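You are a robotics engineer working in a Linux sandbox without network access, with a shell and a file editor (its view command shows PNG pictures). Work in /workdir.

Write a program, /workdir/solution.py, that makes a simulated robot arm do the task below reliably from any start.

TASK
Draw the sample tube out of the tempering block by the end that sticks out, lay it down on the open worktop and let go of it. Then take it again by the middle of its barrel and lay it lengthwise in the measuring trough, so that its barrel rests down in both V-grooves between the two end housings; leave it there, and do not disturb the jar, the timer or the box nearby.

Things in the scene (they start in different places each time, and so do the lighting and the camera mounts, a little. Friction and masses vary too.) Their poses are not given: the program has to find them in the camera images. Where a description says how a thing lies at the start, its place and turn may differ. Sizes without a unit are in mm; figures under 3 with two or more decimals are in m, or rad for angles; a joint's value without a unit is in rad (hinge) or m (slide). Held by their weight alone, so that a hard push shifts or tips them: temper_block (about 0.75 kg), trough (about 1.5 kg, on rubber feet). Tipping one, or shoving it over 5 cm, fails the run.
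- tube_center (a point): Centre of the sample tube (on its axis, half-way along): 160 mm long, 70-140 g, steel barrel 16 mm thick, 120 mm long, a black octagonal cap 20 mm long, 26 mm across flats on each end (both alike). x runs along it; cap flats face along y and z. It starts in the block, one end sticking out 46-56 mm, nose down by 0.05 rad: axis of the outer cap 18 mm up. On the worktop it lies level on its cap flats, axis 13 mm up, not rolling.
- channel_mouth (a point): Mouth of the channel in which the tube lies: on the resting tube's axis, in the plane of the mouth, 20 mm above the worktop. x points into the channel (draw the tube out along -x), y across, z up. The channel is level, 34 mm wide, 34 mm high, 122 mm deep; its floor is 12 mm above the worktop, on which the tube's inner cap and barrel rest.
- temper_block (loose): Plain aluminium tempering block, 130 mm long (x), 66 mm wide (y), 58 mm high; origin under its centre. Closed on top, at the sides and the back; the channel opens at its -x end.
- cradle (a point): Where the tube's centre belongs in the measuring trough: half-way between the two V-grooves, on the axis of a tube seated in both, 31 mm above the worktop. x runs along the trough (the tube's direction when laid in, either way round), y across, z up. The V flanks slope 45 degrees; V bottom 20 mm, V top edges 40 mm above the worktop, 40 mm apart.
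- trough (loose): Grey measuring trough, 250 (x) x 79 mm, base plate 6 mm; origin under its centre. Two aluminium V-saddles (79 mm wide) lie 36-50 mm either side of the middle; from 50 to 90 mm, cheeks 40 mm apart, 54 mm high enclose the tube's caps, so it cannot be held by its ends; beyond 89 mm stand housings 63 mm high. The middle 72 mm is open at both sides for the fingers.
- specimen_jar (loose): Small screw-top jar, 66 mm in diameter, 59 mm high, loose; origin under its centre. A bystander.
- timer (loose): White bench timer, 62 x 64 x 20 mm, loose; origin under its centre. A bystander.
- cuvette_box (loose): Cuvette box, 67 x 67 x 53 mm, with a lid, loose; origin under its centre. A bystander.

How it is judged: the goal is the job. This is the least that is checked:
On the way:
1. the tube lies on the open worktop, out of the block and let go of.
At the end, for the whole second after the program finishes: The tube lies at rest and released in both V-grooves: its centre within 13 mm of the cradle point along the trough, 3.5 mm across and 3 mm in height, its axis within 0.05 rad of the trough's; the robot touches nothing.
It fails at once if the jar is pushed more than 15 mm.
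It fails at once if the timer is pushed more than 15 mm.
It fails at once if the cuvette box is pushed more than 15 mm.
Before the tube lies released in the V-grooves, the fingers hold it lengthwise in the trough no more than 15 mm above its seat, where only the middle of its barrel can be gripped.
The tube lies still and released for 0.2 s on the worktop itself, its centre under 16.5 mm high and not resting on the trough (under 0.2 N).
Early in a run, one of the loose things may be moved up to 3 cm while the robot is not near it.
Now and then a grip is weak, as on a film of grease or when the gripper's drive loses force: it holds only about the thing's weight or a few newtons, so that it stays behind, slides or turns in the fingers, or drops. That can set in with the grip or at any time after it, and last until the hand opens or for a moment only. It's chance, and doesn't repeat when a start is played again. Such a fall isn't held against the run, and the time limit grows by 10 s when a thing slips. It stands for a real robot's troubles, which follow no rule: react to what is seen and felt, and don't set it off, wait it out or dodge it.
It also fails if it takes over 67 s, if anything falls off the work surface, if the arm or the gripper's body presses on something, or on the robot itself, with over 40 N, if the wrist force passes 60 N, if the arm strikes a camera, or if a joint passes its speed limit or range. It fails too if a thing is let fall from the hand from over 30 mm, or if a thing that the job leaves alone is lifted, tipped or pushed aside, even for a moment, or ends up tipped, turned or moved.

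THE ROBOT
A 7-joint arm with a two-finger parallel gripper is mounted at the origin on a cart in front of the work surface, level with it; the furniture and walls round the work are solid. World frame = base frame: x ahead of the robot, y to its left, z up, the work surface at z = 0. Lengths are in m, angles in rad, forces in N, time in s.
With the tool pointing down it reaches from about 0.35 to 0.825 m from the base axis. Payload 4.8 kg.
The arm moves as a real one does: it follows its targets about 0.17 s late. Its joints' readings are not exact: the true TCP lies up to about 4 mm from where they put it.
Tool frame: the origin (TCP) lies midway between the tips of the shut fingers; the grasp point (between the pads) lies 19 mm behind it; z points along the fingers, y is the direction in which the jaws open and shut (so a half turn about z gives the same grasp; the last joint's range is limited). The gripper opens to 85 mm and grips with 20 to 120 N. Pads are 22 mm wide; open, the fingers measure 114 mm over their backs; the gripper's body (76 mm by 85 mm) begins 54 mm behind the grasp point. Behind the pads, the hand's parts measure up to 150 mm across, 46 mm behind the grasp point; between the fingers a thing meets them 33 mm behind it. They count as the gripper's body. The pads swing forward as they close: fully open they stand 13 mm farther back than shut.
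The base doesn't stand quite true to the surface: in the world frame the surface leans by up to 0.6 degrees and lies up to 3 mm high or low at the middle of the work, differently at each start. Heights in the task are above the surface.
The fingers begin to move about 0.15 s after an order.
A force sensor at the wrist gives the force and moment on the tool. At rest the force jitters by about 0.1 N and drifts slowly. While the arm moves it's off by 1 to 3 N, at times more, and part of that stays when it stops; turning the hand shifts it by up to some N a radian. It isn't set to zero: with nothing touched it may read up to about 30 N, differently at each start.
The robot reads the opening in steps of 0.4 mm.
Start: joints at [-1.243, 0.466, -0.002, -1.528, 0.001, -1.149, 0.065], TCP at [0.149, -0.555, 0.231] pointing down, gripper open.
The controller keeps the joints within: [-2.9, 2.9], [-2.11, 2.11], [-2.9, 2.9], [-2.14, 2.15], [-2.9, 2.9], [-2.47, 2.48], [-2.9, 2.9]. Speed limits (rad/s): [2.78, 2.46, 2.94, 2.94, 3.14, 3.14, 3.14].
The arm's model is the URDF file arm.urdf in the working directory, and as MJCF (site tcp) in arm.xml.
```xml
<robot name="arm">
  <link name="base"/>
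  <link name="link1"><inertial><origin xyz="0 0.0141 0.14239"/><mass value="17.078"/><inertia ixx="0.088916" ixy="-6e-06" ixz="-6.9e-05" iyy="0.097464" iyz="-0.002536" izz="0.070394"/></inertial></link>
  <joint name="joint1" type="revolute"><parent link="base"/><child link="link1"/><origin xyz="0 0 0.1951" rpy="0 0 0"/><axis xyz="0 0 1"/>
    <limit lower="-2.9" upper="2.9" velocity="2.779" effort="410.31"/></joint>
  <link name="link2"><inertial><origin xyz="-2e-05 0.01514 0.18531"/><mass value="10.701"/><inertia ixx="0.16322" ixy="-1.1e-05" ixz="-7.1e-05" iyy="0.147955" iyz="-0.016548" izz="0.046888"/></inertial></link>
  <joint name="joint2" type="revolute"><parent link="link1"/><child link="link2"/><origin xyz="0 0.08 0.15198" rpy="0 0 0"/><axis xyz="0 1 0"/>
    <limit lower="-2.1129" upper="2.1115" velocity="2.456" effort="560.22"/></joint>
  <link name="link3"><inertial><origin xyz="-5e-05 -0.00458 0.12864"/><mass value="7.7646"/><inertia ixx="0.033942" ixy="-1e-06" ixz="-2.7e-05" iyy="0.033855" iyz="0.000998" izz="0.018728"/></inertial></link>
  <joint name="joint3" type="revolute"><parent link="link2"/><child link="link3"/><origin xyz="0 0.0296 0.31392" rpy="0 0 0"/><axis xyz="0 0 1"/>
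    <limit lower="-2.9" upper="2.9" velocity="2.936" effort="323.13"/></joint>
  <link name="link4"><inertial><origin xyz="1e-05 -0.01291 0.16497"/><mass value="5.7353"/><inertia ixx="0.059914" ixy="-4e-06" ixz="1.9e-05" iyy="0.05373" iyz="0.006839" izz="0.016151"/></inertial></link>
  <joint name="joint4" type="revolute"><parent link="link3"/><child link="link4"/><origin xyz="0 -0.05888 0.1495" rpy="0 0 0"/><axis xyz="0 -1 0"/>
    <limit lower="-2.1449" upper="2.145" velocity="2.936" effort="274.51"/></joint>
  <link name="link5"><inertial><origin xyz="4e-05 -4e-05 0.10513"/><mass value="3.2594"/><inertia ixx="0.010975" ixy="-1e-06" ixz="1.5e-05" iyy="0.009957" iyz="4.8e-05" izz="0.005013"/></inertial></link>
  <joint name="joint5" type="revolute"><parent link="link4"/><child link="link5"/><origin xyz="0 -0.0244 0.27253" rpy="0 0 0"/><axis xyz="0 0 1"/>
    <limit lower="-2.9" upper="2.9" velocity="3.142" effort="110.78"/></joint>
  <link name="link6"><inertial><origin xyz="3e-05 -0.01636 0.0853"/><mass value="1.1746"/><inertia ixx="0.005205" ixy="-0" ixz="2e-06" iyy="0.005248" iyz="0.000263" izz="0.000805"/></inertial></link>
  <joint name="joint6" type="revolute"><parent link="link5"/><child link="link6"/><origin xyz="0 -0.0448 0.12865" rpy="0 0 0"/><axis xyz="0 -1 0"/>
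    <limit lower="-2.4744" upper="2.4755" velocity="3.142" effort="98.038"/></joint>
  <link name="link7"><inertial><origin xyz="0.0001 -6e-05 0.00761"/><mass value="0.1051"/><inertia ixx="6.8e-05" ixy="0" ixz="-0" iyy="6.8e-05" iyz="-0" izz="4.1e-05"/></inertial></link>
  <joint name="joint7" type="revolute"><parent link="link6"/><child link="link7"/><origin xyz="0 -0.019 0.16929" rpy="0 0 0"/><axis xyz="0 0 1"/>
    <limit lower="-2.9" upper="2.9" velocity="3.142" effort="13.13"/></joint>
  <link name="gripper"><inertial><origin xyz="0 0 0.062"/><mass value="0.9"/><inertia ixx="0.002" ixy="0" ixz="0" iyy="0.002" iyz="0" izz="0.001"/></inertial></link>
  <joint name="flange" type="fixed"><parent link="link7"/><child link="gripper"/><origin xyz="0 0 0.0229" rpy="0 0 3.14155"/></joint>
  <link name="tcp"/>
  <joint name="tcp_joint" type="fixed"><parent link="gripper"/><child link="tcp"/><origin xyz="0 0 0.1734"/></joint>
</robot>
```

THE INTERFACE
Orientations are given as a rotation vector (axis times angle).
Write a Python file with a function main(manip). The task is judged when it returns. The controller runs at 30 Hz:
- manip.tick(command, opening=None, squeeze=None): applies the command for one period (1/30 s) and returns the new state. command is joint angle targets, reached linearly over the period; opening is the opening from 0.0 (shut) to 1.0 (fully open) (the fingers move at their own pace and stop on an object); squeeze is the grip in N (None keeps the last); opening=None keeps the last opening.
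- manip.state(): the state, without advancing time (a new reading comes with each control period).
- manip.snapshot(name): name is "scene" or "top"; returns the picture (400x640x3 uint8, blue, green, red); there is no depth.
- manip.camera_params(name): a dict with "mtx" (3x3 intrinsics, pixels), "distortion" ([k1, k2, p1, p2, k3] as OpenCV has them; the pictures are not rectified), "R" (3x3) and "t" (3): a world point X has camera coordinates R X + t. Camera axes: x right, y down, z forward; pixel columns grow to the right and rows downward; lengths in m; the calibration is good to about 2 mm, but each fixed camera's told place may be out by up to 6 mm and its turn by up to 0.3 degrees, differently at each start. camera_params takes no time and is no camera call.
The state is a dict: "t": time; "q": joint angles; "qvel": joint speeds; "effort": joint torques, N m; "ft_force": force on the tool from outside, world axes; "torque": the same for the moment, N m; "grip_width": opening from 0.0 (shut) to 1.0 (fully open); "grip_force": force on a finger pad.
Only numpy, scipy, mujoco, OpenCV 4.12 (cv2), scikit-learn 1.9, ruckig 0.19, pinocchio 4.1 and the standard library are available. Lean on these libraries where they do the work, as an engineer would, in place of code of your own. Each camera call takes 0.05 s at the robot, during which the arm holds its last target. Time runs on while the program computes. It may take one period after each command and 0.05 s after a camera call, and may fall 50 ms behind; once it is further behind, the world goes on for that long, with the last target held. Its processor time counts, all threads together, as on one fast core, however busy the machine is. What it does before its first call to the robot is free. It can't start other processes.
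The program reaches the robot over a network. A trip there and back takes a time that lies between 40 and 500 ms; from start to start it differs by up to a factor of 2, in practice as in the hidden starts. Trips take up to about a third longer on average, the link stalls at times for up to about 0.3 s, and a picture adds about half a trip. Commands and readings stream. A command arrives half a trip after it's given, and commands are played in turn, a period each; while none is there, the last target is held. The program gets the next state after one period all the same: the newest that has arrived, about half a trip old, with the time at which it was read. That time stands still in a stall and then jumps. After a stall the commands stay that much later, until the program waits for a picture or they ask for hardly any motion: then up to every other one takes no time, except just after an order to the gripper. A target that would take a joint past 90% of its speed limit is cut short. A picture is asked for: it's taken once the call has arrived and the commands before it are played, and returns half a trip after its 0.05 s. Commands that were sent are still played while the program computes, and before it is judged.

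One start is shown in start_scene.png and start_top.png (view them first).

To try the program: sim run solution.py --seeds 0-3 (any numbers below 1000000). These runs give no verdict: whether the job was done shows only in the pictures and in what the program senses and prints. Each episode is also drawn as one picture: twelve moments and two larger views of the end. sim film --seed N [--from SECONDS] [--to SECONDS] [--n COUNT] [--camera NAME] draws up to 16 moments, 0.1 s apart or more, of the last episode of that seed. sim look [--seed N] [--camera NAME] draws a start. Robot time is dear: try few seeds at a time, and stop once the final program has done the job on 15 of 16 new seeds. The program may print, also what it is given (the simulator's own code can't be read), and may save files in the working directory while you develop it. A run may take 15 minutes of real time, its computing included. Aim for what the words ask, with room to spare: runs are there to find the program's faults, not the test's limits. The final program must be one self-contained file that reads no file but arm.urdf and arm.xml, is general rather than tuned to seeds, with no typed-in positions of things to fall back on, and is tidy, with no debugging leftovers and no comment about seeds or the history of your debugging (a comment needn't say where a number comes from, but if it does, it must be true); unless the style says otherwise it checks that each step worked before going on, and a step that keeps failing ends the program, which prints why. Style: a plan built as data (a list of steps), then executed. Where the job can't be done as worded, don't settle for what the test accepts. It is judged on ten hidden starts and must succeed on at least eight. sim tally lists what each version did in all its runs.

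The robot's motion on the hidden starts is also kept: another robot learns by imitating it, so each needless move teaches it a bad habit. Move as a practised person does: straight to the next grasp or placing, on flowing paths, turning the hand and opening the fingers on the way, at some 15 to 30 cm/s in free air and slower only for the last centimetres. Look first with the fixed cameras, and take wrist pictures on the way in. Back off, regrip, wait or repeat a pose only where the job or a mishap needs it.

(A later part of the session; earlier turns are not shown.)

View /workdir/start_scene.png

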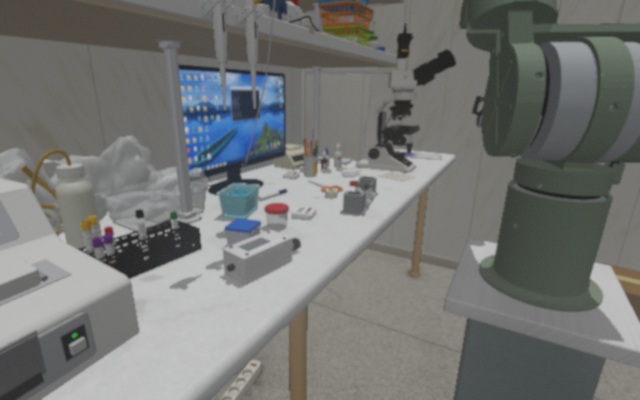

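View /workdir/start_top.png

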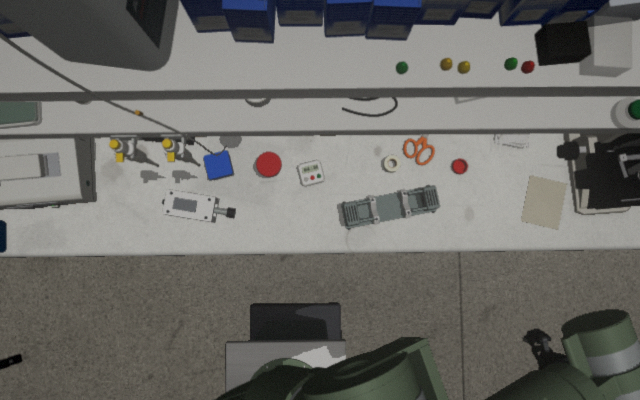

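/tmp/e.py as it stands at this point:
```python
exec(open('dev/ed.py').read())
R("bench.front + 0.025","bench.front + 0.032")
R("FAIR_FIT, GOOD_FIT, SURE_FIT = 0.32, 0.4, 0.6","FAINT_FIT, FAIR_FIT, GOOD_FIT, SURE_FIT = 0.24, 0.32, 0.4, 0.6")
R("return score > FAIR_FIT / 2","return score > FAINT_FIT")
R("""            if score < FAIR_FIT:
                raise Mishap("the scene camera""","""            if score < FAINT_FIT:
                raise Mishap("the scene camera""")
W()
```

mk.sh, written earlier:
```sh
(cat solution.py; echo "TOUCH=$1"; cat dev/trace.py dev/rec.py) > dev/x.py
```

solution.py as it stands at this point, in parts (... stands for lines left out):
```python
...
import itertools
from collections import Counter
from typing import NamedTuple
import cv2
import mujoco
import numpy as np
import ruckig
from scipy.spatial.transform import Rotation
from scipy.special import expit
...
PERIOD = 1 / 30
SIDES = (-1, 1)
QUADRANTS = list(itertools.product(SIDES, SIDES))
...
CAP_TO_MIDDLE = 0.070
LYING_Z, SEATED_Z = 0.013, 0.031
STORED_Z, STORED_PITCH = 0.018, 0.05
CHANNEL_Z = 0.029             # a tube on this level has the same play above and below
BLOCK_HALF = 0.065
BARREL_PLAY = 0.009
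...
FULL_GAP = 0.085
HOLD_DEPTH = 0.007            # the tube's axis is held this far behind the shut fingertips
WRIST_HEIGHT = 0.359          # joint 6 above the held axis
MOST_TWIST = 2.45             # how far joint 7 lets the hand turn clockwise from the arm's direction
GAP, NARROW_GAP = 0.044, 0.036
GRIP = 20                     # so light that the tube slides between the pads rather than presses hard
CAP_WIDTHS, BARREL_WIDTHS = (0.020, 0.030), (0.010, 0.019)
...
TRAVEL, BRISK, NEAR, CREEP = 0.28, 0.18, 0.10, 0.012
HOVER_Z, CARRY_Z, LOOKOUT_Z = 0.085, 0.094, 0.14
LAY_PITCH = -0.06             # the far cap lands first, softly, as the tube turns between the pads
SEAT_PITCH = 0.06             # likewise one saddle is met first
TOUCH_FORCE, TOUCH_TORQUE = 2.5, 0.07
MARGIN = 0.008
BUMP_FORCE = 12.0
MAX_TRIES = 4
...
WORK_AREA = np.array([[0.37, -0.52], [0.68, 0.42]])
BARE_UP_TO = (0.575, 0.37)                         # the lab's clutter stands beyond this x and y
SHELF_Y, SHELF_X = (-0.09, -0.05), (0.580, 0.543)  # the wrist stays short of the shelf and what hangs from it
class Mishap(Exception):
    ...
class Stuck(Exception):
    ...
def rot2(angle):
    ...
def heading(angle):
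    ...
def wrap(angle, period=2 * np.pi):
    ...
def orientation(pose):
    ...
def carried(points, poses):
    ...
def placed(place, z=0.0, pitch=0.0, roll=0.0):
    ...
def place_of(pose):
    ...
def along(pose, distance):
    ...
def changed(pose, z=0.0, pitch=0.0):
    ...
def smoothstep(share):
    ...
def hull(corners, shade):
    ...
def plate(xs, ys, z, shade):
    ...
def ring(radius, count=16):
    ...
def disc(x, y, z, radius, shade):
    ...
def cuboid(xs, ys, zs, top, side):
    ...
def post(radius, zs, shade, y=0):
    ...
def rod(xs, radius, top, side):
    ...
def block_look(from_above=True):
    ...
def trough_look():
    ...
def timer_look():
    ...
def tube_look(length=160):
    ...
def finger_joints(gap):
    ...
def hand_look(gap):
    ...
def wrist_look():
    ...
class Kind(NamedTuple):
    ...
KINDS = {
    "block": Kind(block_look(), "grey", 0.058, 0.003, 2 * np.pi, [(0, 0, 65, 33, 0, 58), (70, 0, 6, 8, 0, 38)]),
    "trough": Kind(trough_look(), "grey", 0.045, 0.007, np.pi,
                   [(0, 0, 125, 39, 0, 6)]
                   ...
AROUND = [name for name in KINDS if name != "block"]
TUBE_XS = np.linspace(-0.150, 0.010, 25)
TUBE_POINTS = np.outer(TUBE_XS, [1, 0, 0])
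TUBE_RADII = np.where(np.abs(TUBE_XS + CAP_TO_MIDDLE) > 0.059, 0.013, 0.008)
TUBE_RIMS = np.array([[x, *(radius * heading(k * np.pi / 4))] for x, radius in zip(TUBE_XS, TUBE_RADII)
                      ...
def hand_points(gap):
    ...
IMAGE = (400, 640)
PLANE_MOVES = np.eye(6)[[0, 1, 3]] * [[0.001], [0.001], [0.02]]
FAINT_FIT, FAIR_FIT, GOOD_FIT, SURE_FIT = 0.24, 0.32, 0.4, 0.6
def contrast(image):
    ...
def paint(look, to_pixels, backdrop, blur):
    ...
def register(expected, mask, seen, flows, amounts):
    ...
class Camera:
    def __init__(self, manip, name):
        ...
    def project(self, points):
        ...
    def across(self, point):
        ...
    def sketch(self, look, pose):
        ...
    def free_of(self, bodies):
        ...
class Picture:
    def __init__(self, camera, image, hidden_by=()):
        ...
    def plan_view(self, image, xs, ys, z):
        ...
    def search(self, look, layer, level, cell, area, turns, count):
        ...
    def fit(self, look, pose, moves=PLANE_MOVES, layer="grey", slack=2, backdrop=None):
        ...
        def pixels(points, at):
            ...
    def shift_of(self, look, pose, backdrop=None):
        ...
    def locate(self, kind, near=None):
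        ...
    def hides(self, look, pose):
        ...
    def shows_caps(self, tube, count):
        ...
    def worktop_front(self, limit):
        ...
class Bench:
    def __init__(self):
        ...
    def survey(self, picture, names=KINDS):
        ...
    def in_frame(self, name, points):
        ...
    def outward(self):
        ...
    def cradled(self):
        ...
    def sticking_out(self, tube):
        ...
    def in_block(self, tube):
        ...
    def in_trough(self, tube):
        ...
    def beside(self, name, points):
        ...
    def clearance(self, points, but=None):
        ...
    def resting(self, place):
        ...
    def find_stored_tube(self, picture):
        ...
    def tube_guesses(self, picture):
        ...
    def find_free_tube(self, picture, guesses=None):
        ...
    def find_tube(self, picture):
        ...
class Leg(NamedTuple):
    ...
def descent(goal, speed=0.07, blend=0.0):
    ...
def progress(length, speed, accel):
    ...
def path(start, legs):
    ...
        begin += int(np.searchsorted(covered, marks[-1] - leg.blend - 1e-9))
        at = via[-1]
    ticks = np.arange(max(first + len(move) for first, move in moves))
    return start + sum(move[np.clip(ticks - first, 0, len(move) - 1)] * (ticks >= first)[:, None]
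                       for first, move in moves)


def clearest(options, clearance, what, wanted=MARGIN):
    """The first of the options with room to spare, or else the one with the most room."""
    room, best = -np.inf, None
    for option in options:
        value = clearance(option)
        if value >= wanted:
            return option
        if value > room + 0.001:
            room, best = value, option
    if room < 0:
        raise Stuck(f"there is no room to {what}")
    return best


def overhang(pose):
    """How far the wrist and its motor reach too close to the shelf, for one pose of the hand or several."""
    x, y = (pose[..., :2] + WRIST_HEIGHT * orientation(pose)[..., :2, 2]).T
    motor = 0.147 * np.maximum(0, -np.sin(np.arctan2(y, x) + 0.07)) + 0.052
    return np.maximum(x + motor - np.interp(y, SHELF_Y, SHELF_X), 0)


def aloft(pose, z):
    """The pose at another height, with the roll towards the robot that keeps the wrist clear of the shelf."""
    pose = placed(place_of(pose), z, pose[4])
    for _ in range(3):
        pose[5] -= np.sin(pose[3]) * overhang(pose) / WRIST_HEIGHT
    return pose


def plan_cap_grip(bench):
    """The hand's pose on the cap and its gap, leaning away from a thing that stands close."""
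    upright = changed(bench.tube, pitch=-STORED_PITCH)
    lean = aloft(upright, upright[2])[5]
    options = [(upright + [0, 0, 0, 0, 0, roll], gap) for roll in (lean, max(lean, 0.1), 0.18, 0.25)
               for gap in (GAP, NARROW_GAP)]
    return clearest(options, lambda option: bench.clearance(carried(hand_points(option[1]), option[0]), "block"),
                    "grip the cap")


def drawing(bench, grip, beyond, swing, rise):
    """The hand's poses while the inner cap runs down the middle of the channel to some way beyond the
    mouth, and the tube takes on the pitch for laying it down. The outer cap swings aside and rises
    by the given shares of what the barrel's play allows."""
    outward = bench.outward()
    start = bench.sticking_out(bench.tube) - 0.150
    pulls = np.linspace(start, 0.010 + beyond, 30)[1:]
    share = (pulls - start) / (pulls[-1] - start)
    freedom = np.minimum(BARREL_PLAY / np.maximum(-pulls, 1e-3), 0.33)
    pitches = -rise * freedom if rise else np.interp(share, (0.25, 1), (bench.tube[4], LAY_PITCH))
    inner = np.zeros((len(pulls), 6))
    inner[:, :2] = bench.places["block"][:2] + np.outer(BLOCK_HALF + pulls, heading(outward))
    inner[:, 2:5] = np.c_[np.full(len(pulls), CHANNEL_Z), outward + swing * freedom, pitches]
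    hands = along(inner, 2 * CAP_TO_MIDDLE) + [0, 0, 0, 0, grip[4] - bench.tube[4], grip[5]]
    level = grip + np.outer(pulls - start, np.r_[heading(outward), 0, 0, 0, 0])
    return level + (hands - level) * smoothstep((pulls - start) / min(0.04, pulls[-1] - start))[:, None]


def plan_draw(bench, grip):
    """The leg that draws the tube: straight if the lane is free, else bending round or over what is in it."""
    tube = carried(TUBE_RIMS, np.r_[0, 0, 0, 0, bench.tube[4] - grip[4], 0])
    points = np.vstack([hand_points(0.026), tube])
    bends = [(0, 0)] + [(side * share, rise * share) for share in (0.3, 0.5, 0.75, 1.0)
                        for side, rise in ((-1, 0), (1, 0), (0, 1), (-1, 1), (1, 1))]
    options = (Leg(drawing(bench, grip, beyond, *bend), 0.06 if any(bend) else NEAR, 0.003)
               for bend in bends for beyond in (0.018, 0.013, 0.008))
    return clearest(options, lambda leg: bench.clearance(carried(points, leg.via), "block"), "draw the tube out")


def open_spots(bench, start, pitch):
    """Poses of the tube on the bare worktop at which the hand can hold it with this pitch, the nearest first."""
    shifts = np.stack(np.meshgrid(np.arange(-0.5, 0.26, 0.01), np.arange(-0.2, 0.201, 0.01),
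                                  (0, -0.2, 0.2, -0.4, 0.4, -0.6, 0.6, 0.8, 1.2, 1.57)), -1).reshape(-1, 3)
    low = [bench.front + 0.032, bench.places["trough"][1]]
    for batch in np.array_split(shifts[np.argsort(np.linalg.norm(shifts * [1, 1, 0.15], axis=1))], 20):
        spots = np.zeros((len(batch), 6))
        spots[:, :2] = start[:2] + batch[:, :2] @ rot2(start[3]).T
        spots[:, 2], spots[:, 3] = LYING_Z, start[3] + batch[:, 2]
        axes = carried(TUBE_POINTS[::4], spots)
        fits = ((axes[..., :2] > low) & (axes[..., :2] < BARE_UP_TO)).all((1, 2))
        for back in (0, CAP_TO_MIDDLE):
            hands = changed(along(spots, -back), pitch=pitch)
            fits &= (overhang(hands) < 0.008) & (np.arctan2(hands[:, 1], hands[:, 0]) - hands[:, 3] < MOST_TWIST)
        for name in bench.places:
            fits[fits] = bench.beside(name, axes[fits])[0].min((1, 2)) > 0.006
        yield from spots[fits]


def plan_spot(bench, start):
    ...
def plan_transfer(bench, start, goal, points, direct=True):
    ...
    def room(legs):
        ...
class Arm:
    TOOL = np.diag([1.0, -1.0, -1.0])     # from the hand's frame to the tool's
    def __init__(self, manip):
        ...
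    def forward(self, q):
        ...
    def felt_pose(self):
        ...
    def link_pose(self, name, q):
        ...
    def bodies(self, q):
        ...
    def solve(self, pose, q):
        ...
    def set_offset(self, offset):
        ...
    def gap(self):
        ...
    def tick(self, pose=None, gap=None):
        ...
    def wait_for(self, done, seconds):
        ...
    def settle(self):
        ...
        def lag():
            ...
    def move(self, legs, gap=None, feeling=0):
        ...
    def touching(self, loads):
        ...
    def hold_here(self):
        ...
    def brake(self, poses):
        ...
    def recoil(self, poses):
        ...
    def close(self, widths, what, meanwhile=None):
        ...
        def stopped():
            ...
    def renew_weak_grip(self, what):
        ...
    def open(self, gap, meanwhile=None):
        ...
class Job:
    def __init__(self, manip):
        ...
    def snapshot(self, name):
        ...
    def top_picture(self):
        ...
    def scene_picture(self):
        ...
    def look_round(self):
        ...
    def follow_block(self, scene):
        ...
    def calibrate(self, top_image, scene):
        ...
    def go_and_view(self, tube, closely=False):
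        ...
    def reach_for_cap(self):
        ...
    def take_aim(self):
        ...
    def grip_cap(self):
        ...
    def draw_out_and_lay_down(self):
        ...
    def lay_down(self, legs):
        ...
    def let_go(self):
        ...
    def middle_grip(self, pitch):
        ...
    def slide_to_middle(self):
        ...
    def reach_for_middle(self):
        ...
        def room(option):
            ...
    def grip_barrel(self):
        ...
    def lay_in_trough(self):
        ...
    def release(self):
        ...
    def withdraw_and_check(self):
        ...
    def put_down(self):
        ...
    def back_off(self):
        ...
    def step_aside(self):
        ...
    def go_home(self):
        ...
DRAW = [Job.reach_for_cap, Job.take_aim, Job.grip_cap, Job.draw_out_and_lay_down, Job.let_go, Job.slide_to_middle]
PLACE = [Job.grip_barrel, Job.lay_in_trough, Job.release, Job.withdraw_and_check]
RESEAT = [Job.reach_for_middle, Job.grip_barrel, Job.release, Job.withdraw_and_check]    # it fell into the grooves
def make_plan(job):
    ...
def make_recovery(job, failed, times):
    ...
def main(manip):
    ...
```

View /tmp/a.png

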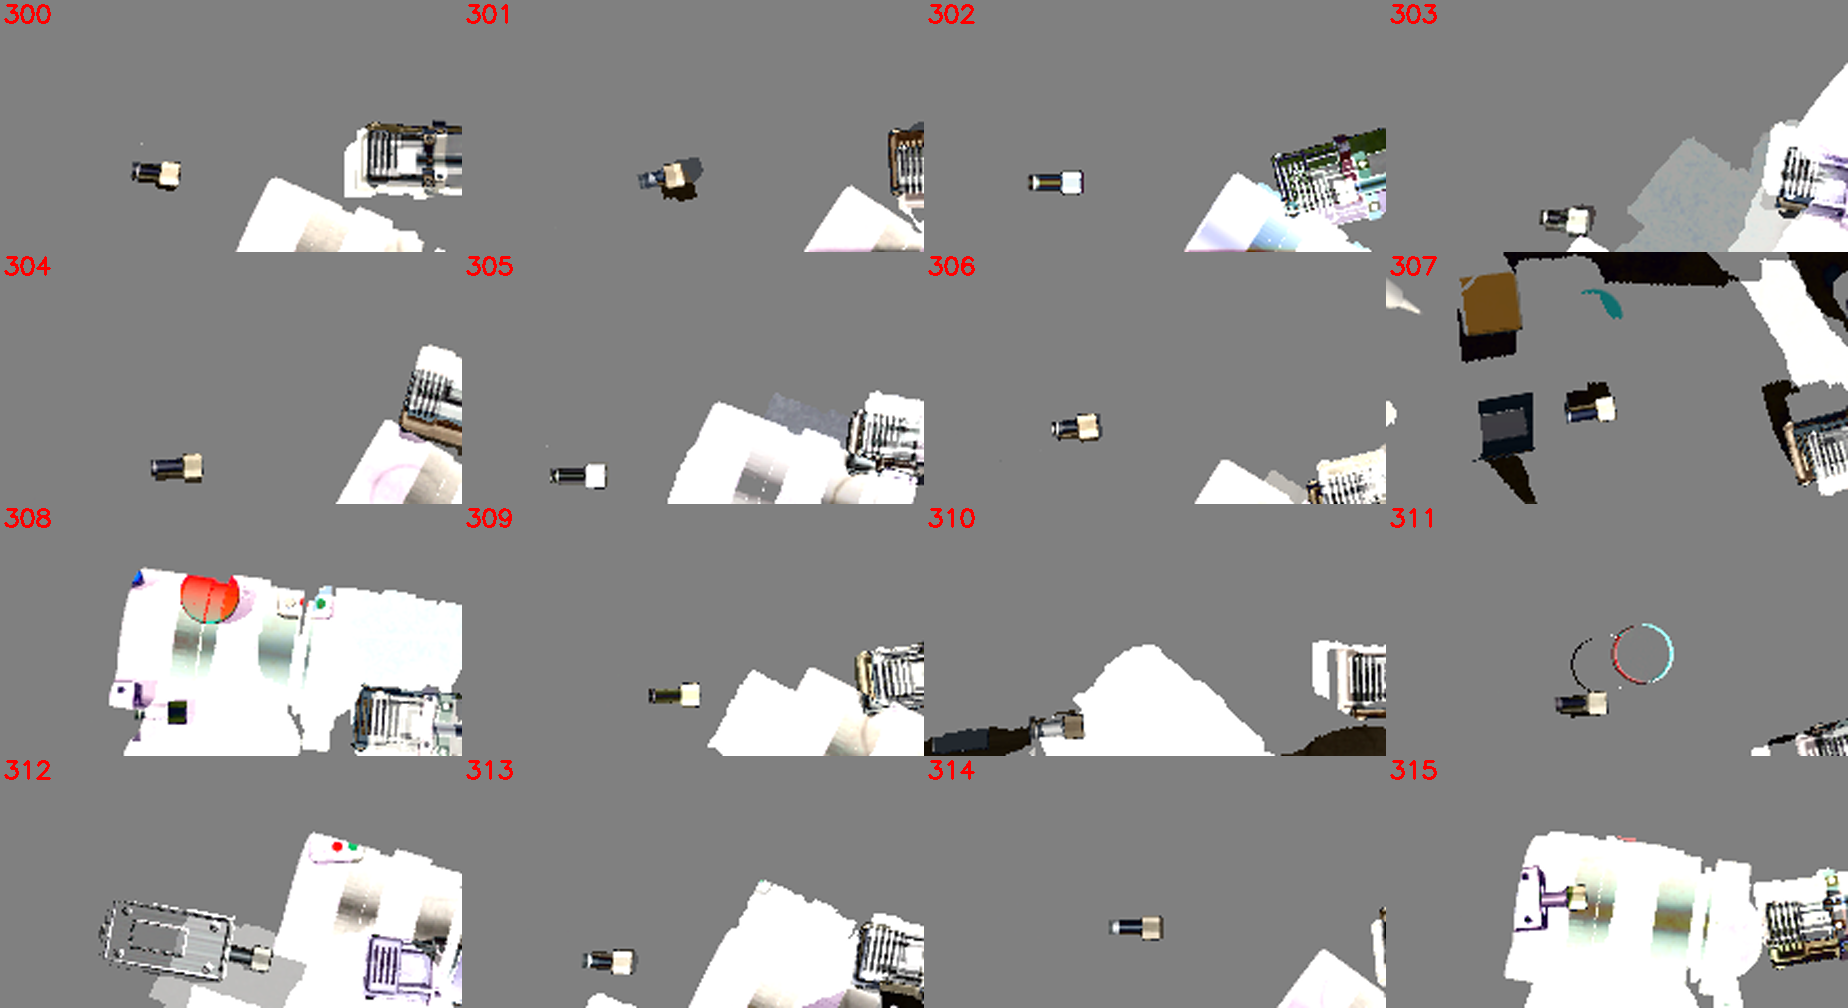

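```bash
cd /workdir && sh dev/mk.sh 0 && sim run dev/x.py --seeds 311; export OMP_NUM_THREADS=1 OPENBLAS_NUM_THREADS=1; cat > dev/t20.py <<'E'
import sys,pickle; sys.path.insert(0,'.')
from solution import *
np.set_printoptions(precision=1,suppress=True,linewidth=200)
class M:
    def __init__(s,p,st): s.p=p; s.s=st
    def camera_params(s,n): return s.p
    def state(s): return s.s
log,pics=pickle.load(open(f'dev/run_{sys.argv[1]}.pkl','rb')); T=[p for p in pics if p[0]=='top']; b=Bench(); off=np.array(eval(sys.argv[2]))/1e3
for i,p in enumerate(T):
    m=M(p[2],p[3]); pic=Picture(Camera(m,'top'),p[1],Arm(m).bodies(p[3]['q'])); b.survey(pic,KINDS if i==0 else AROUND); print(round(p[3]['t'],1),b.places['jar']*1e3)
    if i==0: b.tube=b.find_tube(pic)
    if i==2: pl=dict(b.places)
if len(sys.argv)>3:
    B=pickle.load(open('dev/benches.pkl','rb')); B[int(sys.argv[3])]=(pl,b.tube,b.front); pickle.dump(B,open('dev/benches.pkl','wb'))
b.places={'jar':pl['jar']}; a=Arm(m); a.offset=off
for q,_,_,s in log:
    o=[]
    for qq in (q,s['q']):
        a.state=dict(s,q=qq); pose=a.felt_pose(); P=carried(hand_points(a.gap()),pose); c=b.clearance(P); o+=[pose[:3]*1e3,round(c*1e3,1)]
    if min(o[1],o[3])<13:
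        k=np.argmin([b.clearance(x) for x in P]); print(round(s['t'],2),*o,hand_points(a.gap())[k]*1e3,s['ft_force'],round(a.gap()*1e3), (pose[3:]*100).round())
E
ls dev/run_2?.pkl
```

```text
seed 311: ran (24.82 s, 0.56 s of it while the program computed)
  peaks (forces smoothed over 0.04 s; joint_speed as a share of its limit): {'wrist_N': 22.53, 'joint_speed': 0.35}
  printed:
       shift 0.87 [7.6 0.2]
       fit calibrate 0.70 [6.7 5.  0.  0. ]
       shift 0.83 [-1.3  1.6]
       offset [-6.9 -5.  -1.7]
       moved trough [-12.4  19.2   1.5]
       touch t=10.3 cmd 17.0
       fit grip_barrel 0.89 [2.3 1.4 0.  0. ]
       offset [-9.3 -5.1 -1.7]
    lay_in_trough: the tube slipped out of the fingers
       moved jar [ 0.6 -2.8  0. ]
       free tube 0.90 [  429.6   -80.8    13.  -1548.9     0.      0. ] [302.  -73.7]
       fit grip_barrel 0.90 [ 0.4 -0.1  0.   0. ]
       offset [-9.7 -5.1 -1.7]
       touch t=21.0 cmd 36.4
       free tube 0.81 [  463.4  -391.4    31.  -1292.2     0.      0. ] [-3.2 -0.5]
    The tube lies in the V-grooves.
       end t=23.4
       WEAK 6.2-12.9
    saved 22
seed 311 drawn, picture: /workdir/pics/film_60_311.png
1 run
dev/run_20.pkl
dev/run_21.pkl
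dev/run_22.pkl
```

```bash
cd /workdir && export OMP_NUM_THREADS=1 OPENBLAS_NUM_THREADS=1; python dev/t20.py 22 "[-6.9,-5,-1.7]" 311 | cut -c1-200 | awk 'NR<9 || NR%2==0' | head -90; python dev/t10.py 311; sed -n '/^def finger_joints/,/^def wrist_look/p;/^def hand_points/,/^# ---/p' solution.py
```

```text
0.1 [532.7 -10.6   0. ]
4.0 [532.6 -10.6   0. ]
5.8 [532.7 -10.6   0. ]
12.4 [533.1 -13.4   0. ]
14.8 [533.3 -13.4   0. ]
17.5 [533.3 -13.4   0. ]
23.4 [533.3 -13.4   0. ]
5.02 [477.6  41.2  33.5] 12.8 [478.4  41.9  55.3] 16.5 [11.  31.1 -4.8] [ 1.5 -8.5  0.4] 44 [-149.    0.    0.]
5.08 [477.6  41.2  28.7] 9.9 [477.2  41.7  47.4] 16.9 [11.  31.1  5.6] [ 1.1 -8.5 -0.7] 44 [-149.   -0.   -0.]
5.15 [477.6  41.2  24.8] 8.8 [476.4  41.6  40.1] 17.1 [11.  31.1 15.9] [ 1.  -8.5  0.1] 44 [-149.   -0.   -0.]
5.22 [477.6  41.2  21.8] 8.8 [476.1  41.5  33.9] 13.7 [20.  29.8 34.7] [ 0.1 -7.8 -0.4] 44 [-149.   -0.   -1.]
5.28 [477.6  41.2  19.7] 8.8 [476.1  41.5  28.9] 10.8 [20.  29.8 34.7] [ 1.6 -8.  -0. ] 44 [-149.   -0.   -1.]
5.35 [477.6  41.2  18.5] 8.8 [476.5  41.6  25.2] 9.7 [20.  29.8 34.7] [ 1.  -8.6 -0.2] 44 [-149.   -0.   -0.]
5.42 [477.6  41.2  18. ] 8.8 [476.9  41.6  22.5] 9.5 [20.  29.8 34.7] [ 0.9 -8.2 -0.6] 44 [-149.   -0.   -0.]
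5.48 [477.6  41.2  18. ] 8.8 [477.3  41.7  20.7] 9.4 [20.  29.8 34.7] [ 1.  -8.3 -0.5] 44 [-149.   -0.   -0.]
5.55 [477.6  41.2  18. ] 8.8 [477.7  41.8  19.5] 9.2 [20.  29.8 34.7] [ 1.1 -8.6 -0.5] 44 [-149.   -0.   -0.]
5.62 [477.6  41.2  18. ] 8.8 [478.   41.8  18.9] 9.1 [20.  29.8 34.7] [ 0.8 -7.8 -0.3] 44 [-149.    0.    0.]
5.84 [477.6  41.2  18. ] 8.8 [478.4  40.9  18.9] 8.2 [20.  29.8 34.7] [ 0.9 -8.2 -0.3] 44 [-149.   -0.    0.]
5.91 [477.6  41.2  18. ] 9.3 [478.4  40.9  18.9] 9.0 [14.  47.9 41.1] [ 0.8 -8.2 -0.5] 36 [-149.   -0.    0.]
5.97 [477.6  41.2  18. ] 9.8 [478.3  40.9  18.8] 9.5 [14.  43.  40.3] [-1.3 -8.5  0.8] 26 [-149.   -0.    0.]
6.04 [477.6  41.2  18. ] 9.8 [478.2  40.8  18.6] 9.5 [14.  44.  42.2] [ 1.1 -8.8  1.1] 25 [-149.   -0.    0.]
6.18 [477.6  41.2  18. ] 9.8 [477.7  41.1  18.1] 9.7 [14.  44.  42.2] [ 2.  -8.   0.4] 25 [-149.   -0.    0.]
6.25 [477.6  40.4  18.1] 9.0 [477.6  41.1  17.9] 9.6 [14.  44.2 42.3] [ 1.  -8.3  0.2] 26 [-149.   -0.   -0.]
6.32 [477.6  37.8  18.5] 6.6 [477.5  41.1  17.8] 9.6 [14.  44.2 42.3] [ 0.8 -8.2 -0.5] 26 [-149.   -0.   -0.]
6.38 [477.3  34.2  19.9] 3.7 [477.5  41.1  17.8] 9.6 [14.  44.4 42.3] [ 0.9 -8.  -0.3] 26 [-149.   -0.   -0.]
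6.45 [476.6  30.8  21.8] 1.7 [477.5  41.   17.8] 9.6 [14.  44.4 42.3] [ 0.9 -7.8 -0.3] 26 [-149.   -0.   -0.]
6.52 [475.8  27.6  24.1] 2.6 [476.9  40.3  17.6] 8.8 [14.  44.4 42.3] [ 1.1 -8.1 -0.3] 26 [-149.   -0.   -0.]
6.58 [474.8  24.7  26.6] 2.2 [475.7  37.1  17.5] 6.0 [14.  44.4 42.3] [ 1.2 -7.3 -0.8] 26 [-150.   -1.   -0.]
6.65 [473.6  21.9  29.3] 4.7 [474.5  32.3  17.8] 2.3 [14.  44.4 42.3] [ 1.5 -8.4 -0.4] 26 [-151.   -2.   -1.]
6.72 [472.4  19.2  31.9] 5.9 [473.6  27.7  19. ] -0.5 [14.  41.3 38.2] [-0.2 -8.8 -1.1] 25 [-152.   -3.   -1.]
6.78 [471.1  16.5  34.6] 7.6 [473.2  23.8  21.1] 0.6 [14.  41.3 38.2] [ 1.2 -8.9 -0.8] 25 [-153.   -4.   -1.]
6.85 [469.7  13.9  37.3] 9.9 [473.3  20.8  23.8] -0.6 [13.  34.8 33.6] [-1.1 -8.8 -1.3] 25 [-154.   -6.   -0.]
6.92 [468.4  11.2  39.9] 10.9 [472.5  18.2  26.7] 2.1 [13.  34.8 33.6] [-0.7 -7.6 -0.8] 25 [-155.   -7.   -0.]
6.98 [467.    8.3  42.3] 11.8 [471.3  15.7  29.7] 4.3 [12.  28.2 28.9] [-0.2 -8.3 -0.3] 25 [-156.   -9.   -0.]
7.05 [465.7   5.2  44.5] 12.9 [470.   13.3  32.5] 5.7 [12.  28.2 28.9] [-0.1 -7.9 -1.2] 25 [-157.  -10.   -0.]
7.12 [464.6   1.7  46.1] 13.9 [468.6  10.7  35.1] 8.0 [12.  28.2 28.9] [ 0.5 -9.  -1.3] 25 [-158.  -12.   -0.]
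7.18 [463.6  -1.9  47.5] 15.0 [467.3   8.1  37.6] 10.5 [12.  28.2 28.9] [ 1.  -8.1 -1.2] 25 [-159.  -13.   -0.]
7.25 [462.4  -5.4  49. ] 15.9 [466.    5.3  39.8] 12.6 [11.  21.6 -6.8] [-0.3 -8.7 -2.5] 25 [-160.  -15.   -0.]
11.41 [431.  -13.1  13. ] 14.4 [434.4 -36.3  14.4] 11.6 [-14.   54.8  46.2] [ 1.  -9.1 -0.1] 44 [-154.  -11.    0.]
11.47 [430.9 -12.5  13. ] 14.5 [434.5 -26.3  13.7] 11.7 [-14.   54.8  46.2] [ 2.5 -8.3  1. ] 44 [-153.  -11.    0.]
11.54 [430.9 -12.5  13. ] 14.5 [434.4 -18.8  13.2] 11.0 [ 0.  54.8 46.2] [ 1.1 -8.3 -0.3] 44 [-153.  -11.    1.]
11.61 [430.9 -12.5  13. ] 14.5 [433.7 -14.4  12.9] 11.8 [ 0.  54.8 46.2] [ 0.7 -7.1 -0.7] 44 [-153.  -11.    0.]
11.68 [430.9 -12.5  13. ] 14.5 [433.  -12.8  12.8] 12.6 [ 0.  54.8 46.2] [ 0.8 -7.7 -0.8] 44 [-153.  -11.    0.]
311 T=15.8 cpu=1.20 q3=-0.18 q4=-2.072 q7=2.31 v=1.13 shelf=55 pip=44 roll=0.00,0.00 grip:9(1) draw:2(63) lay:15(44) carry:13(1) carry:15(1) [ 0.433 -0.082 -1.537] [ 0.267 -0.337]
def finger_joints(gap):
    """The pivots (y, z) in mm of one finger's linkage in the hand's frame."""
    reach = 500 * gap - 5.5
    palm, drive = np.array([[13.2, 101.8], [30.6, 107.8]]) - [0, 1000 * HOLD_DEPTH]
    inner = palm + [reach, -np.sqrt(57.5 ** 2 - reach ** 2)]
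    knuckle = drive + rot2(np.arcsin(reach / 57.5) - 0.7) @ [31.5, 3.8]
    return palm, inner, inner + [18, 6.5], knuckle, drive


def hand_look(gap):
    palm, inner, outer, knuckle, drive = finger_joints(gap)
    zs = np.array([78, 97, 173.4, 200]) - 1000 * HOLD_DEPTH
    parts = post(37, zs[1:3], 0.08) + post(32, zs[2:], 0.4) + cuboid((-25, 25), (-20, 20), zs[:2], 0.08, 0.08)
    links = [(palm, inner, 14.5, 5), (inner, outer, 5, 6.5), (outer, knuckle, 12, 5.5), (knuckle, drive, 3, 4)]
    for side in SIDES:
        parts += cuboid((-11, 11), side * (500 * gap + np.array([0, 9])), inner[1] - [44.5, 4], 0.34, 0.34)
        for a, b, depth, radius in links:
            ends = [end + corner for end in (a, b) for corner in ring(radius, 8)]
            parts += hull([(x, side * y, z) for x in (-depth, depth) for y, z in ends], 0.08)
    return parts


def wrist_look():
def hand_points(gap):
    """Points over the outside of the fingers and the underside of the gripper's body."""
    _, inner, outer, knuckle, _ = finger_joints(gap)
    tip = np.array([500 * gap, inner[1] - 44.5])
    profile = np.array([[11, *tip], [11, *(tip + [9, 0])], [11, *(tip + [9, 31])], [14, *(outer + [3, -6])],
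                        [14, *(outer + [7, 0])], [14, *(knuckle + [7, 0])]])
    edge = np.vstack([np.linspace(a, b, 4) for a, b in zip(profile, profile[1:])])
    fingers = [edge * [sx, sy, 1] for sx in (-1, 0, 1) for sy in SIDES]
    links = [[20 * sx, inner[0] * sy, inner[1] - 5] for sx, sy in QUADRANTS]
    return np.vstack(fingers + [links, [[u, v, 66] for u, v in ring(40)]]) / 1000


# ---------------------------------------------------------------- seeing
```

```bash
cd /workdir && export OMP_NUM_THREADS=1 OPENBLAS_NUM_THREADS=1; cp solution.py dev/sol_v9.py; cp /tmp/all.txt /tmp/all_old.txt; cat > /tmp/e.py <<'E'
exec(open('dev/ed.py').read())
SEC("def plan_cap_grip(bench):","def drawing(",'''def plan_cap_grip(bench):
    """The hand's pose on the cap and its gap, leaning away from a thing that stands close to it there or
    in the first part of the pull, where the channel leaves no freedom to swerve."""
    upright = changed(bench.tube, pitch=-STORED_PITCH)
    lean = aloft(upright, upright[2])[5]
    options = [(upright + [0, 0, 0, 0, 0, roll], gap) for roll in (lean, max(lean, 0.1), 0.18, 0.25, 0.32)
               for gap in (GAP, NARROW_GAP)]

    def room(option):
        grip, gap = option
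        pulled = [hand_points(0.026) + [pull, 0, 0] for pull in (0.01, 0.02, 0.03)]
        return bench.clearance(carried(np.vstack([hand_points(gap), *pulled]), grip), "block")

    return clearest(options, room, "grip the cap", wanted=1.25 * MARGIN)


''')
W()
E
python /tmp/e.py; python dev/t10.py > /tmp/o.txt; SYN=1 python dev/t10.py > /tmp/s.txt; cat /tmp/o.txt /tmp/s.txt > /tmp/all.txt; grep -v T= /tmp/all.txt; grep -v "grip:[0-9]*(1) draw:[0-9]*(1)" /tmp/o.txt | cut -c1-170; echo;  grep -E "(draw|grip):[0-7]\(" /tmp/s.txt | cut -c1-170; echo;  grep -cE "(draw|grip):[0-7]\(" /tmp/all_old.txt
```

```text
311 STUCK there is no room to grip the cap []
1159 STUCK there is no room to grip the cap []
1238 STUCK there is no room to draw the tube out ['grip:13(1)', 'grip:13(1)']
1353 STUCK there is no room to lay the tube down ['grip:50(1)', 'grip:50(1)', 'draw:11(22)']
1380 STUCK there is no room to grip the cap []
7 T=16.9 cpu=0.93 q3=-0.27 q4=-2.084 q7=2.63 v=1.19 shelf=34 pip=38 roll=0.00,0.14 grip:28(1) draw:5(63) lay:8(45) carry:3(2) carry:8(1) [ 0.449 -0.178 -2.008] [ 0.355 -0
9 T=15.1 cpu=0.71 q3=-0.42 q4=-2.102 q7=1.89 v=1.26 shelf=40 pip=45 roll=0.25,0.01 grip:11(7) draw:13(1) lay:15(5) carry:17(1) carry:17(1) [ 0.489 -0.031 -1.461] [ 0.322 
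14 T=16.1 cpu=0.71 q3=-0.27 q4=-2.084 q7=1.96 v=1.10 shelf=35 pip=30 roll=0.18,0.19 grip:10(5) draw:8(4) lay:15(1) carry:14(1) carry:14(1) [ 0.495 -0.017 -1.52 ] [ 0.377 
33 T=14.4 cpu=0.52 q3=-0.38 q4=-2.097 q7=1.98 v=1.24 shelf=38 pip=51 roll=0.18,0.07 grip:10(6) draw:14(1) lay:14(1) carry:17(1) carry:17(1) [ 0.467 -0.084 -1.669] [ 0.342
35 T=15.0 cpu=0.68 q3=-0.22 q4=-2.078 q7=1.74 v=0.76 shelf=39 pip=24 roll=0.06,0.05 grip:25(1) draw:10(4) lay:15(1) carry:10(1) carry:14(1) [ 0.498 -0.13  -1.512] [ 0.322
37 T=14.7 cpu=0.55 q3=-0.12 q4=-2.064 q7=1.73 v=0.92 shelf=32 pip=44 roll=0.18,0.12 grip:11(6) draw:10(1) lay:18(1) carry:11(1) carry:17(1) [ 0.506 -0.122 -1.495] [ 0.298
45 T=16.1 cpu=0.76 q3=-0.27 q4=-2.085 q7=1.93 v=1.17 shelf=32 pip=31 roll=0.00,0.09 grip:13(1) draw:12(10) lay:9(13) carry:17(1) carry:17(1) [ 0.468 -0.013 -1.442] [ 0.3 
48 T=16.2 cpu=0.66 q3=-0.22 q4=-2.078 q7=2.08 v=1.08 shelf=38 pip=24 roll=0.04,0.08 grip:10(1) draw:14(13) lay:11(8) carry:14(1) carry:14(1) [ 0.472 -0.018 -1.591] [ 0.35
50 T=14.7 cpu=0.74 q3=-0.22 q4=-2.078 q7=1.66 v=0.95 shelf=37 pip=46 roll=0.18,0.07 grip:10(6) draw:14(1) lay:18(1) carry:17(1) carry:17(1) [ 0.508 -0.104 -1.381] [ 0.322
56 T=16.5 cpu=0.75 q3=-0.22 q4=-2.078 q7=1.91 v=0.92 shelf=40 pip=31 roll=0.08,0.00 grip:10(2) draw:8(4) lay:11(1) carry:9(2) carry:14(1) [ 0.498 -0.071 -1.576] [ 0.342 -
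57 T=14.6 cpu=0.79 q3=-0.22 q4=-2.078 q7=2.02 v=1.03 shelf=35 pip=23 roll=0.06,0.07 grip:13(2) draw:16(1) lay:18(1) carry:17(1) carry:17(1) [ 0.487 -0.032 -1.621] [ 0.342
311 STUCK there is no room to grip the cap []

1005 T=17.2 cpu=1.21 q3=-0.28 q4=-2.086 q7=2.64 v=1.33 shelf=43 pip=37 roll=0.00,0.00 grip:21(1) draw:7(63) lay:8(58) carry:7(6) carry:11(2) [ 0.469 -0.188 -2.038] [ 0.25
1064 T=18.4 cpu=1.71 q3=-0.16 q4=-2.070 q7=2.45 v=0.94 shelf=39 pip=27 roll=0.00,0.00 grip:13(1) draw:4(63) lay:13(51) carry:13(7) carry:19(2) [ 0.418  0.165 -1.611] [ 0.
1175 T=18.1 cpu=2.23 q3=-0.22 q4=-2.078 q7=2.40 v=0.78 shelf=38 pip=17 roll=0.00,0.03 grip:15(1) draw:3(63) lay:7(121) carry:10(6) carry:7(1) [ 0.476  0.153 -1.711] [ 0.3
1215 T=15.6 cpu=1.38 q3=-0.19 q4=-2.074 q7=1.99 v=1.09 shelf=54 pip=46 roll=0.00,0.00 grip:50(1) draw:3(63) lay:8(74) carry:3(1) carry:16(1) [ 0.54  -0.134 -0.928] [ 0.29

7
```

```bash
cd /workdir && export OMP_NUM_THREADS=1 OPENBLAS_NUM_THREADS=1; cp dev/sol_v9.py solution.py; cat > /tmp/e.py <<'E'
exec(open('dev/ed.py').read())
SEC("def clearest(","def overhang(",'''def roomiest(options, clearance, wanted=MARGIN):
    """The first of the options with room to spare, or else the one with the most; and its room."""
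    room, best = -np.inf, None
    for option in options:
        value = clearance(option)
        if value >= wanted:
            return option, value
        if value > room + 0.001:
            room, best = value, option
    return best, room


def clearest(options, clearance, what, wanted=MARGIN):
    best, room = roomiest(options, clearance, wanted)
    if room < 0:
        raise Stuck(f"there is no room to {what}")
    return best


''')
SEC("def plan_cap_grip(bench):","def drawing(","")
SEC("def plan_draw(bench, grip):","def open_spots(",'''def draws(bench, grip, overruns):
    """Legs that draw the tube, the straight ones first, and the function that gives their clearance."""
    tube = carried(TUBE_RIMS, np.r_[0, 0, 0, 0, bench.tube[4] - grip[4], 0])
    points = np.vstack([hand_points(0.026), tube])
    bends = [(0, 0)] + [(side * share, rise * share) for share in (0.3, 0.5, 0.75, 1.0)
                        for side, rise in ((-1, 0), (1, 0), (0, 1), (-1, 1), (1, 1))]
    legs = (Leg(drawing(bench, grip, beyond, *bend), 0.06 if any(bend) else NEAR, 0.003)
            for bend in bends for beyond in overruns)
    return legs, lambda leg: bench.clearance(carried(points, leg.via), "block")


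def plan_draw(bench, grip):
    """The leg that draws the tube: straight if the lane is free, else bending round or over what is in it."""
    return clearest(*draws(bench, grip, (0.018, 0.013, 0.008)), "draw the tube out")


def plan_cap_grip(bench):
    """The hand's pose on the cap and its gap, leaning away from a thing that stands close to it there
    or in the draw."""
    def hand_room(grip, gap):
        return bench.clearance(carried(hand_points(gap), grip), "block")

    def room(grip):
        return min(hand_room(grip, NARROW_GAP), roomiest(*draws(bench, grip, (0.008,)))[1])

    upright = changed(bench.tube, pitch=-STORED_PITCH)
    lean = aloft(upright, upright[2])[5]
    grips = [upright + [0, 0, 0, 0, 0, roll] for roll in (lean, max(lean, 0.1), 0.18, 0.25, 0.32)]
    grip = clearest(grips, room, "draw the tube out")
    return grip, GAP if hand_room(grip, GAP) > MARGIN else NARROW_GAP


''')
W()
E
python /tmp/e.py; python dev/t10.py > /tmp/o.txt; SYN=1 python dev/t10.py > /tmp/s.txt; cat /tmp/o.txt /tmp/s.txt > /tmp/all.txt; grep -v T= /tmp/all.txt; grep -v "draw:[0-9]*(1) draw:[0-9]*(1)" /tmp/o.txt | cut -c1-170; echo;  grep -E "draw:[0-7]\(" /tmp/s.txt | cut -c1-170; echo;  grep -E "(draw|grip):[0-7]\(" /tmp/all_old.txt | cut -c1-170
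```

```text
1238 STUCK there is no room to draw the tube out []
1353 STUCK there is no room to lay the tube down ['draw:13(1)', 'draw:13(1)', 'draw:11(22)']
7 T=17.3 cpu=2.36 q3=-0.58 q4=-2.118 q7=2.79 v=1.64 shelf=34 pip=50 roll=0.25,0.14 draw:6(5) draw:6(63) lay:9(47) carry:5(2) carry:14(1) [ 0.429 -0.18  -2.208] [ 0.355 -0
9 T=15.9 cpu=1.07 q3=-0.22 q4=-2.078 q7=2.21 v=1.06 shelf=40 pip=24 roll=0.04,0.01 draw:8(1) draw:8(28) lay:11(3) carry:11(1) carry:10(1) [ 0.476 -0.026 -1.626] [ 0.322 -
14 T=16.2 cpu=0.64 q3=-0.20 q4=-2.076 q7=2.07 v=1.03 shelf=35 pip=25 roll=0.11,0.19 draw:11(1) draw:11(13) lay:14(1) carry:13(1) carry:14(1) [ 0.495 -0.017 -1.52 ] [ 0.37
33 T=14.4 cpu=0.74 q3=-0.38 q4=-2.097 q7=1.98 v=1.24 shelf=38 pip=51 roll=0.18,0.07 draw:10(3) draw:14(1) lay:14(1) carry:17(1) carry:17(1) [ 0.467 -0.084 -1.669] [ 0.342
35 T=15.0 cpu=0.57 q3=-0.22 q4=-2.078 q7=1.74 v=0.76 shelf=39 pip=24 roll=0.06,0.05 draw:11(1) draw:10(4) lay:15(1) carry:10(1) carry:14(1) [ 0.498 -0.13  -1.512] [ 0.322
37 T=14.7 cpu=0.54 q3=-0.12 q4=-2.064 q7=1.73 v=0.92 shelf=32 pip=44 roll=0.18,0.12 draw:11(3) draw:10(1) lay:18(1) carry:11(1) carry:17(1) [ 0.506 -0.122 -1.495] [ 0.298
45 T=16.1 cpu=0.68 q3=-0.27 q4=-2.085 q7=1.93 v=1.17 shelf=32 pip=31 roll=0.00,0.09 draw:12(1) draw:12(10) lay:9(13) carry:17(1) carry:17(1) [ 0.468 -0.013 -1.442] [ 0.3 
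48 T=16.2 cpu=0.68 q3=-0.22 q4=-2.078 q7=2.08 v=1.08 shelf=38 pip=24 roll=0.04,0.08 draw:14(1) draw:14(13) lay:11(8) carry:14(1) carry:14(1) [ 0.472 -0.018 -1.591] [ 0.35
50 T=14.7 cpu=0.79 q3=-0.22 q4=-2.078 q7=1.66 v=0.95 shelf=37 pip=46 roll=0.18,0.07 draw:10(3) draw:14(1) lay:18(1) carry:17(1) carry:17(1) [ 0.508 -0.104 -1.381] [ 0.322
56 T=16.5 cpu=0.61 q3=-0.22 q4=-2.078 q7=1.91 v=0.92 shelf=40 pip=31 roll=0.08,0.00 draw:10(1) draw:8(4) lay:11(1) carry:9(2) carry:14(1) [ 0.498 -0.071 -1.576] [ 0.342 -
311 T=15.8 cpu=1.81 q3=-0.43 q4=-2.102 q7=2.25 v=1.20 shelf=55 pip=87 roll=0.18,0.00 draw:8(3) draw:8(43) lay:15(44) carry:13(1) carry:15(1) [ 0.433 -0.082 -1.537] [ 0.26

1064 T=18.4 cpu=4.07 q3=-0.16 q4=-2.070 q7=2.45 v=0.94 shelf=39 pip=27 roll=0.00,0.00 draw:4(5) draw:4(63) lay:13(51) carry:13(7) carry:19(2) [ 0.418  0.165 -1.611] [ 0.4
1159 T=19.0 cpu=3.31 q3=-0.22 q4=-2.078 q7=2.16 v=0.83 shelf=59 pip=28 roll=0.11,0.00 draw:6(5) draw:7(63) lay:11(290) carry:11(6) carry:15(2) [ 0.463  0.201 -1.351] [ 0.
1175 T=18.1 cpu=4.62 q3=-0.22 q4=-2.078 q7=2.40 v=0.78 shelf=38 pip=17 roll=0.00,0.03 draw:3(5) draw:3(63) lay:7(121) carry:10(6) carry:7(1) [ 0.476  0.153 -1.711] [ 0.34
1215 T=18.3 cpu=4.38 q3=-0.56 q4=-2.116 q7=2.25 v=4.12 shelf=74 pip=33 roll=0.32,0.00 draw:5(5) draw:4(63) lay:7(117) carry:5(6) carry:7(1) [ 0.472  0.17  -1.528] [ 0.298
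1380 T=17.6 cpu=3.22 q3=-0.22 q4=-2.078 q7=1.98 v=0.86 shelf=37 pip=26 roll=0.11,0.06 draw:5(5) draw:5(63) lay:11(135) carry:13(6) carry:19(2) [ 0.427  0.019 -1.533] [ 0.

7 T=16.9 cpu=0.96 q3=-0.27 q4=-2.084 q7=2.63 v=1.19 shelf=34 pip=38 roll=0.00,0.14 grip:50(1) draw:5(63) lay:8(45) carry:3(2) carry:8(1) [ 0.449 -0.178 -2.008] [ 0.355 -0
1005 T=17.2 cpu=1.24 q3=-0.28 q4=-2.086 q7=2.64 v=1.33 shelf=43 pip=37 roll=0.00,0.00 grip:50(1) draw:7(63) lay:8(58) carry:7(6) carry:11(2) [ 0.469 -0.188 -2.038] [ 0.25
1064 T=18.4 cpu=2.03 q3=-0.16 q4=-2.070 q7=2.45 v=0.94 shelf=39 pip=27 roll=0.00,0.00 grip:50(1) draw:4(63) lay:13(51) carry:13(7) carry:19(2) [ 0.418  0.165 -1.611] [ 0.
1159 T=19.0 cpu=1.56 q3=-0.22 q4=-2.078 q7=2.16 v=0.83 shelf=59 pip=28 roll=0.11,0.00 grip:6(8) draw:7(63) lay:11(290) carry:11(6) carry:15(2) [ 0.463  0.201 -1.351] [ 0.
1175 T=18.1 cpu=1.85 q3=-0.22 q4=-2.078 q7=2.40 v=0.78 shelf=38 pip=17 roll=0.00,0.03 grip:32(1) draw:3(63) lay:7(121) carry:10(6) carry:7(1) [ 0.476  0.153 -1.711] [ 0.3
1215 T=15.6 cpu=1.04 q3=-0.19 q4=-2.074 q7=1.99 v=1.09 shelf=54 pip=46 roll=0.00,0.00 grip:50(1) draw:3(63) lay:8(74) carry:3(1) carry:16(1) [ 0.54  -0.134 -0.928] [ 0.29
1380 T=17.6 cpu=1.89 q3=-0.22 q4=-2.078 q7=1.98 v=0.86 shelf=37 pip=26 roll=0.11,0.06 grip:5(8) draw:5(63) lay:11(135) carry:13(6) carry:19(2) [ 0.427  0.019 -1.533] [ 0.
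```

```bash
cd /workdir && export OMP_NUM_THREADS=1 OPENBLAS_NUM_THREADS=1; cat > /tmp/e.py <<'E'
exec(open('dev/ed.py').read())
R("0.18, 0.25, 0.32)]","0.18, 0.25)]")
R("""        return min(hand_room(grip, NARROW_GAP), roomiest(*draws(bench, grip, (0.008,)))[1])
""","""        least = min(hand_room(grip, NARROW_GAP), roomiest(*draws(bench, grip, (0.008,)))[1])
        return least - 0.006 * (grip[5] - lean)       # a further lean has to be worth it
""")
W()
E
python /tmp/e.py; python dev/t10.py > /tmp/o.txt; SYN=1 python dev/t10.py > /tmp/s.txt; cat /tmp/o.txt /tmp/s.txt > /tmp/all.txt; grep -v T= /tmp/all.txt; grep -E "^(7|311|9|33|1215) " /tmp/all.txt | cut -c1-170; for k in 6 7; do echo; sort -t= -k$k -n -r /tmp/all.txt | head -3 | cut -c1-150; done; echo; sort -t= -k5 -n /tmp/all.txt | head -2 | cut -c1-150; for k in 8 9; do sort -t= -k$k -n /tmp/all.txt | sed -n 3,4p | cut -c1-150; done; awk 'length>120' solution.py; unset OMP_NUM_THREADS OPENBLAS_NUM_THREADS; md5sum solution.py; sim run solution.py --seeds 311; sim tally | tail -1
```

```text
1238 STUCK there is no room to draw the tube out []
1353 STUCK there is no room to lay the tube down ['draw:13(1)', 'draw:13(1)', 'draw:11(22)']
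7 T=16.9 cpu=1.84 q3=-0.27 q4=-2.084 q7=2.63 v=1.19 shelf=34 pip=38 roll=0.00,0.14 draw:5(4) draw:5(63) lay:8(45) carry:3(2) carry:8(1) [ 0.449 -0.178 -2.008] [ 0.355 -0.
9 T=15.9 cpu=1.16 q3=-0.22 q4=-2.078 q7=2.21 v=1.06 shelf=40 pip=24 roll=0.04,0.01 draw:8(1) draw:8(28) lay:11(3) carry:11(1) carry:10(1) [ 0.476 -0.026 -1.626] [ 0.322 -
33 T=14.4 cpu=1.00 q3=-0.38 q4=-2.097 q7=1.98 v=1.24 shelf=38 pip=51 roll=0.18,0.07 draw:9(3) draw:14(1) lay:14(1) carry:17(1) carry:17(1) [ 0.467 -0.084 -1.669] [ 0.342 
311 T=15.8 cpu=1.55 q3=-0.43 q4=-2.102 q7=2.25 v=1.20 shelf=55 pip=87 roll=0.18,0.00 draw:7(4) draw:8(43) lay:15(44) carry:13(1) carry:15(1) [ 0.433 -0.082 -1.537] [ 0.26
1215 T=15.6 cpu=2.20 q3=-0.19 q4=-2.074 q7=1.99 v=1.09 shelf=54 pip=46 roll=0.00,0.00 draw:3(4) draw:3(63) lay:8(74) carry:3(1) carry:16(1) [ 0.54  -0.134 -0.928] [ 0.298

1005 T=17.2 cpu=1.66 q3=-0.52 q4=-2.111 q7=2.73 v=1.39 shelf=43 pip=37 roll=0.18,0.00 draw:8(3) draw:9(58) lay:8(58) carry:9(6) carry:11(2) [ 0.469 -0
7 T=16.9 cpu=1.84 q3=-0.27 q4=-2.084 q7=2.63 v=1.19 shelf=34 pip=38 roll=0.00,0.14 draw:5(4) draw:5(63) lay:8(45) carry:3(2) carry:8(1) [ 0.449 -0.178
1073 T=16.8 cpu=1.31 q3=-0.22 q4=-2.078 q7=2.53 v=1.89 shelf=33 pip=22 roll=0.01,0.08 draw:14(1) draw:10(58) lay:13(62) carry:10(6) carry:12(1) [ 0.44

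1120 T=16.6 cpu=1.26 q3=-0.22 q4=-2.078 q7=2.44 v=2.08 shelf=28 pip=37 roll=0.00,0.12 draw:11(1) draw:10(59) lay:13(24) carry:8(6) carry:12(1) [ 0.422
1073 T=16.8 cpu=1.31 q3=-0.22 q4=-2.078 q7=2.53 v=1.89 shelf=33 pip=22 roll=0.01,0.08 draw:14(1) draw:10(58) lay:13(62) carry:10(6) carry:12(1) [ 0.44
1099 T=16.1 cpu=0.93 q3=-0.22 q4=-2.078 q7=2.32 v=1.63 shelf=62 pip=45 roll=0.00,0.00 draw:9(1) draw:9(36) lay:12(5) carry:4(2) carry:18(2) [ 0.437 -0

1241 T=15.4 cpu=1.01 q3=-0.54 q4=-2.113 q7=2.06 v=1.42 shelf=29 pip=69 roll=0.25,0.17 draw:11(4) draw:13(1) lay:8(10) carry:17(1) carry:17(1) [ 0.444 
1005 T=17.2 cpu=1.66 q3=-0.52 q4=-2.111 q7=2.73 v=1.39 shelf=43 pip=37 roll=0.18,0.00 draw:8(3) draw:9(58) lay:8(58) carry:9(6) carry:11(2) [ 0.469 -0
1240 T=14.5 cpu=0.56 q3=-0.20 q4=-2.076 q7=2.01 v=1.36 shelf=18 pip=38 roll=0.00,0.26 draw:50(1) draw:50(1) lay:18(1) carry:17(1) carry:17(1) [ 0.471 
1100 T=14.3 cpu=0.45 q3=-0.19 q4=-2.075 q7=2.07 v=1.47 shelf=19 pip=49 roll=0.00,0.25 draw:39(1) draw:42(1) lay:18(1) carry:17(1) carry:17(1) [ 0.45  
1141 T=18.3 cpu=1.04 q3=-0.03 q4=-2.040 q7=2.20 v=0.72 shelf=39 pip=10 roll=0.00,0.00 draw:9(1) draw:9(18) lay:9(57) carry:6(4) carry:19(2) [ 0.494  0
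1026 T=16.1 cpu=0.70 q3=-0.22 q4=-2.078 q7=1.48 v=0.79 shelf=36 pip=12 roll=0.04,0.07 draw:9(1) draw:9(24) lay:12(12) carry:6(3) carry:13(1) [ 0.507 -
b754a56c1a84a2070af127a0777035a6  solution.py
seed 311: ran (21.06 s, 0.76 s of it while the program computed)
  peaks (forces smoothed over 0.04 s; joint_speed as a share of its limit): {'wrist_N': 9.92, 'joint_speed': 0.41}
  printed:
    The tube lies in the V-grooves.
seed 311 drawn, picture: /workdir/pics/film_61_311.png
1 run
version 21, solution.py as it stands: 1 runs, on seeds 311; peak wrist force 10 N, highest fall 0 mm, largest shift of a thing to be left alone 0 mm
```

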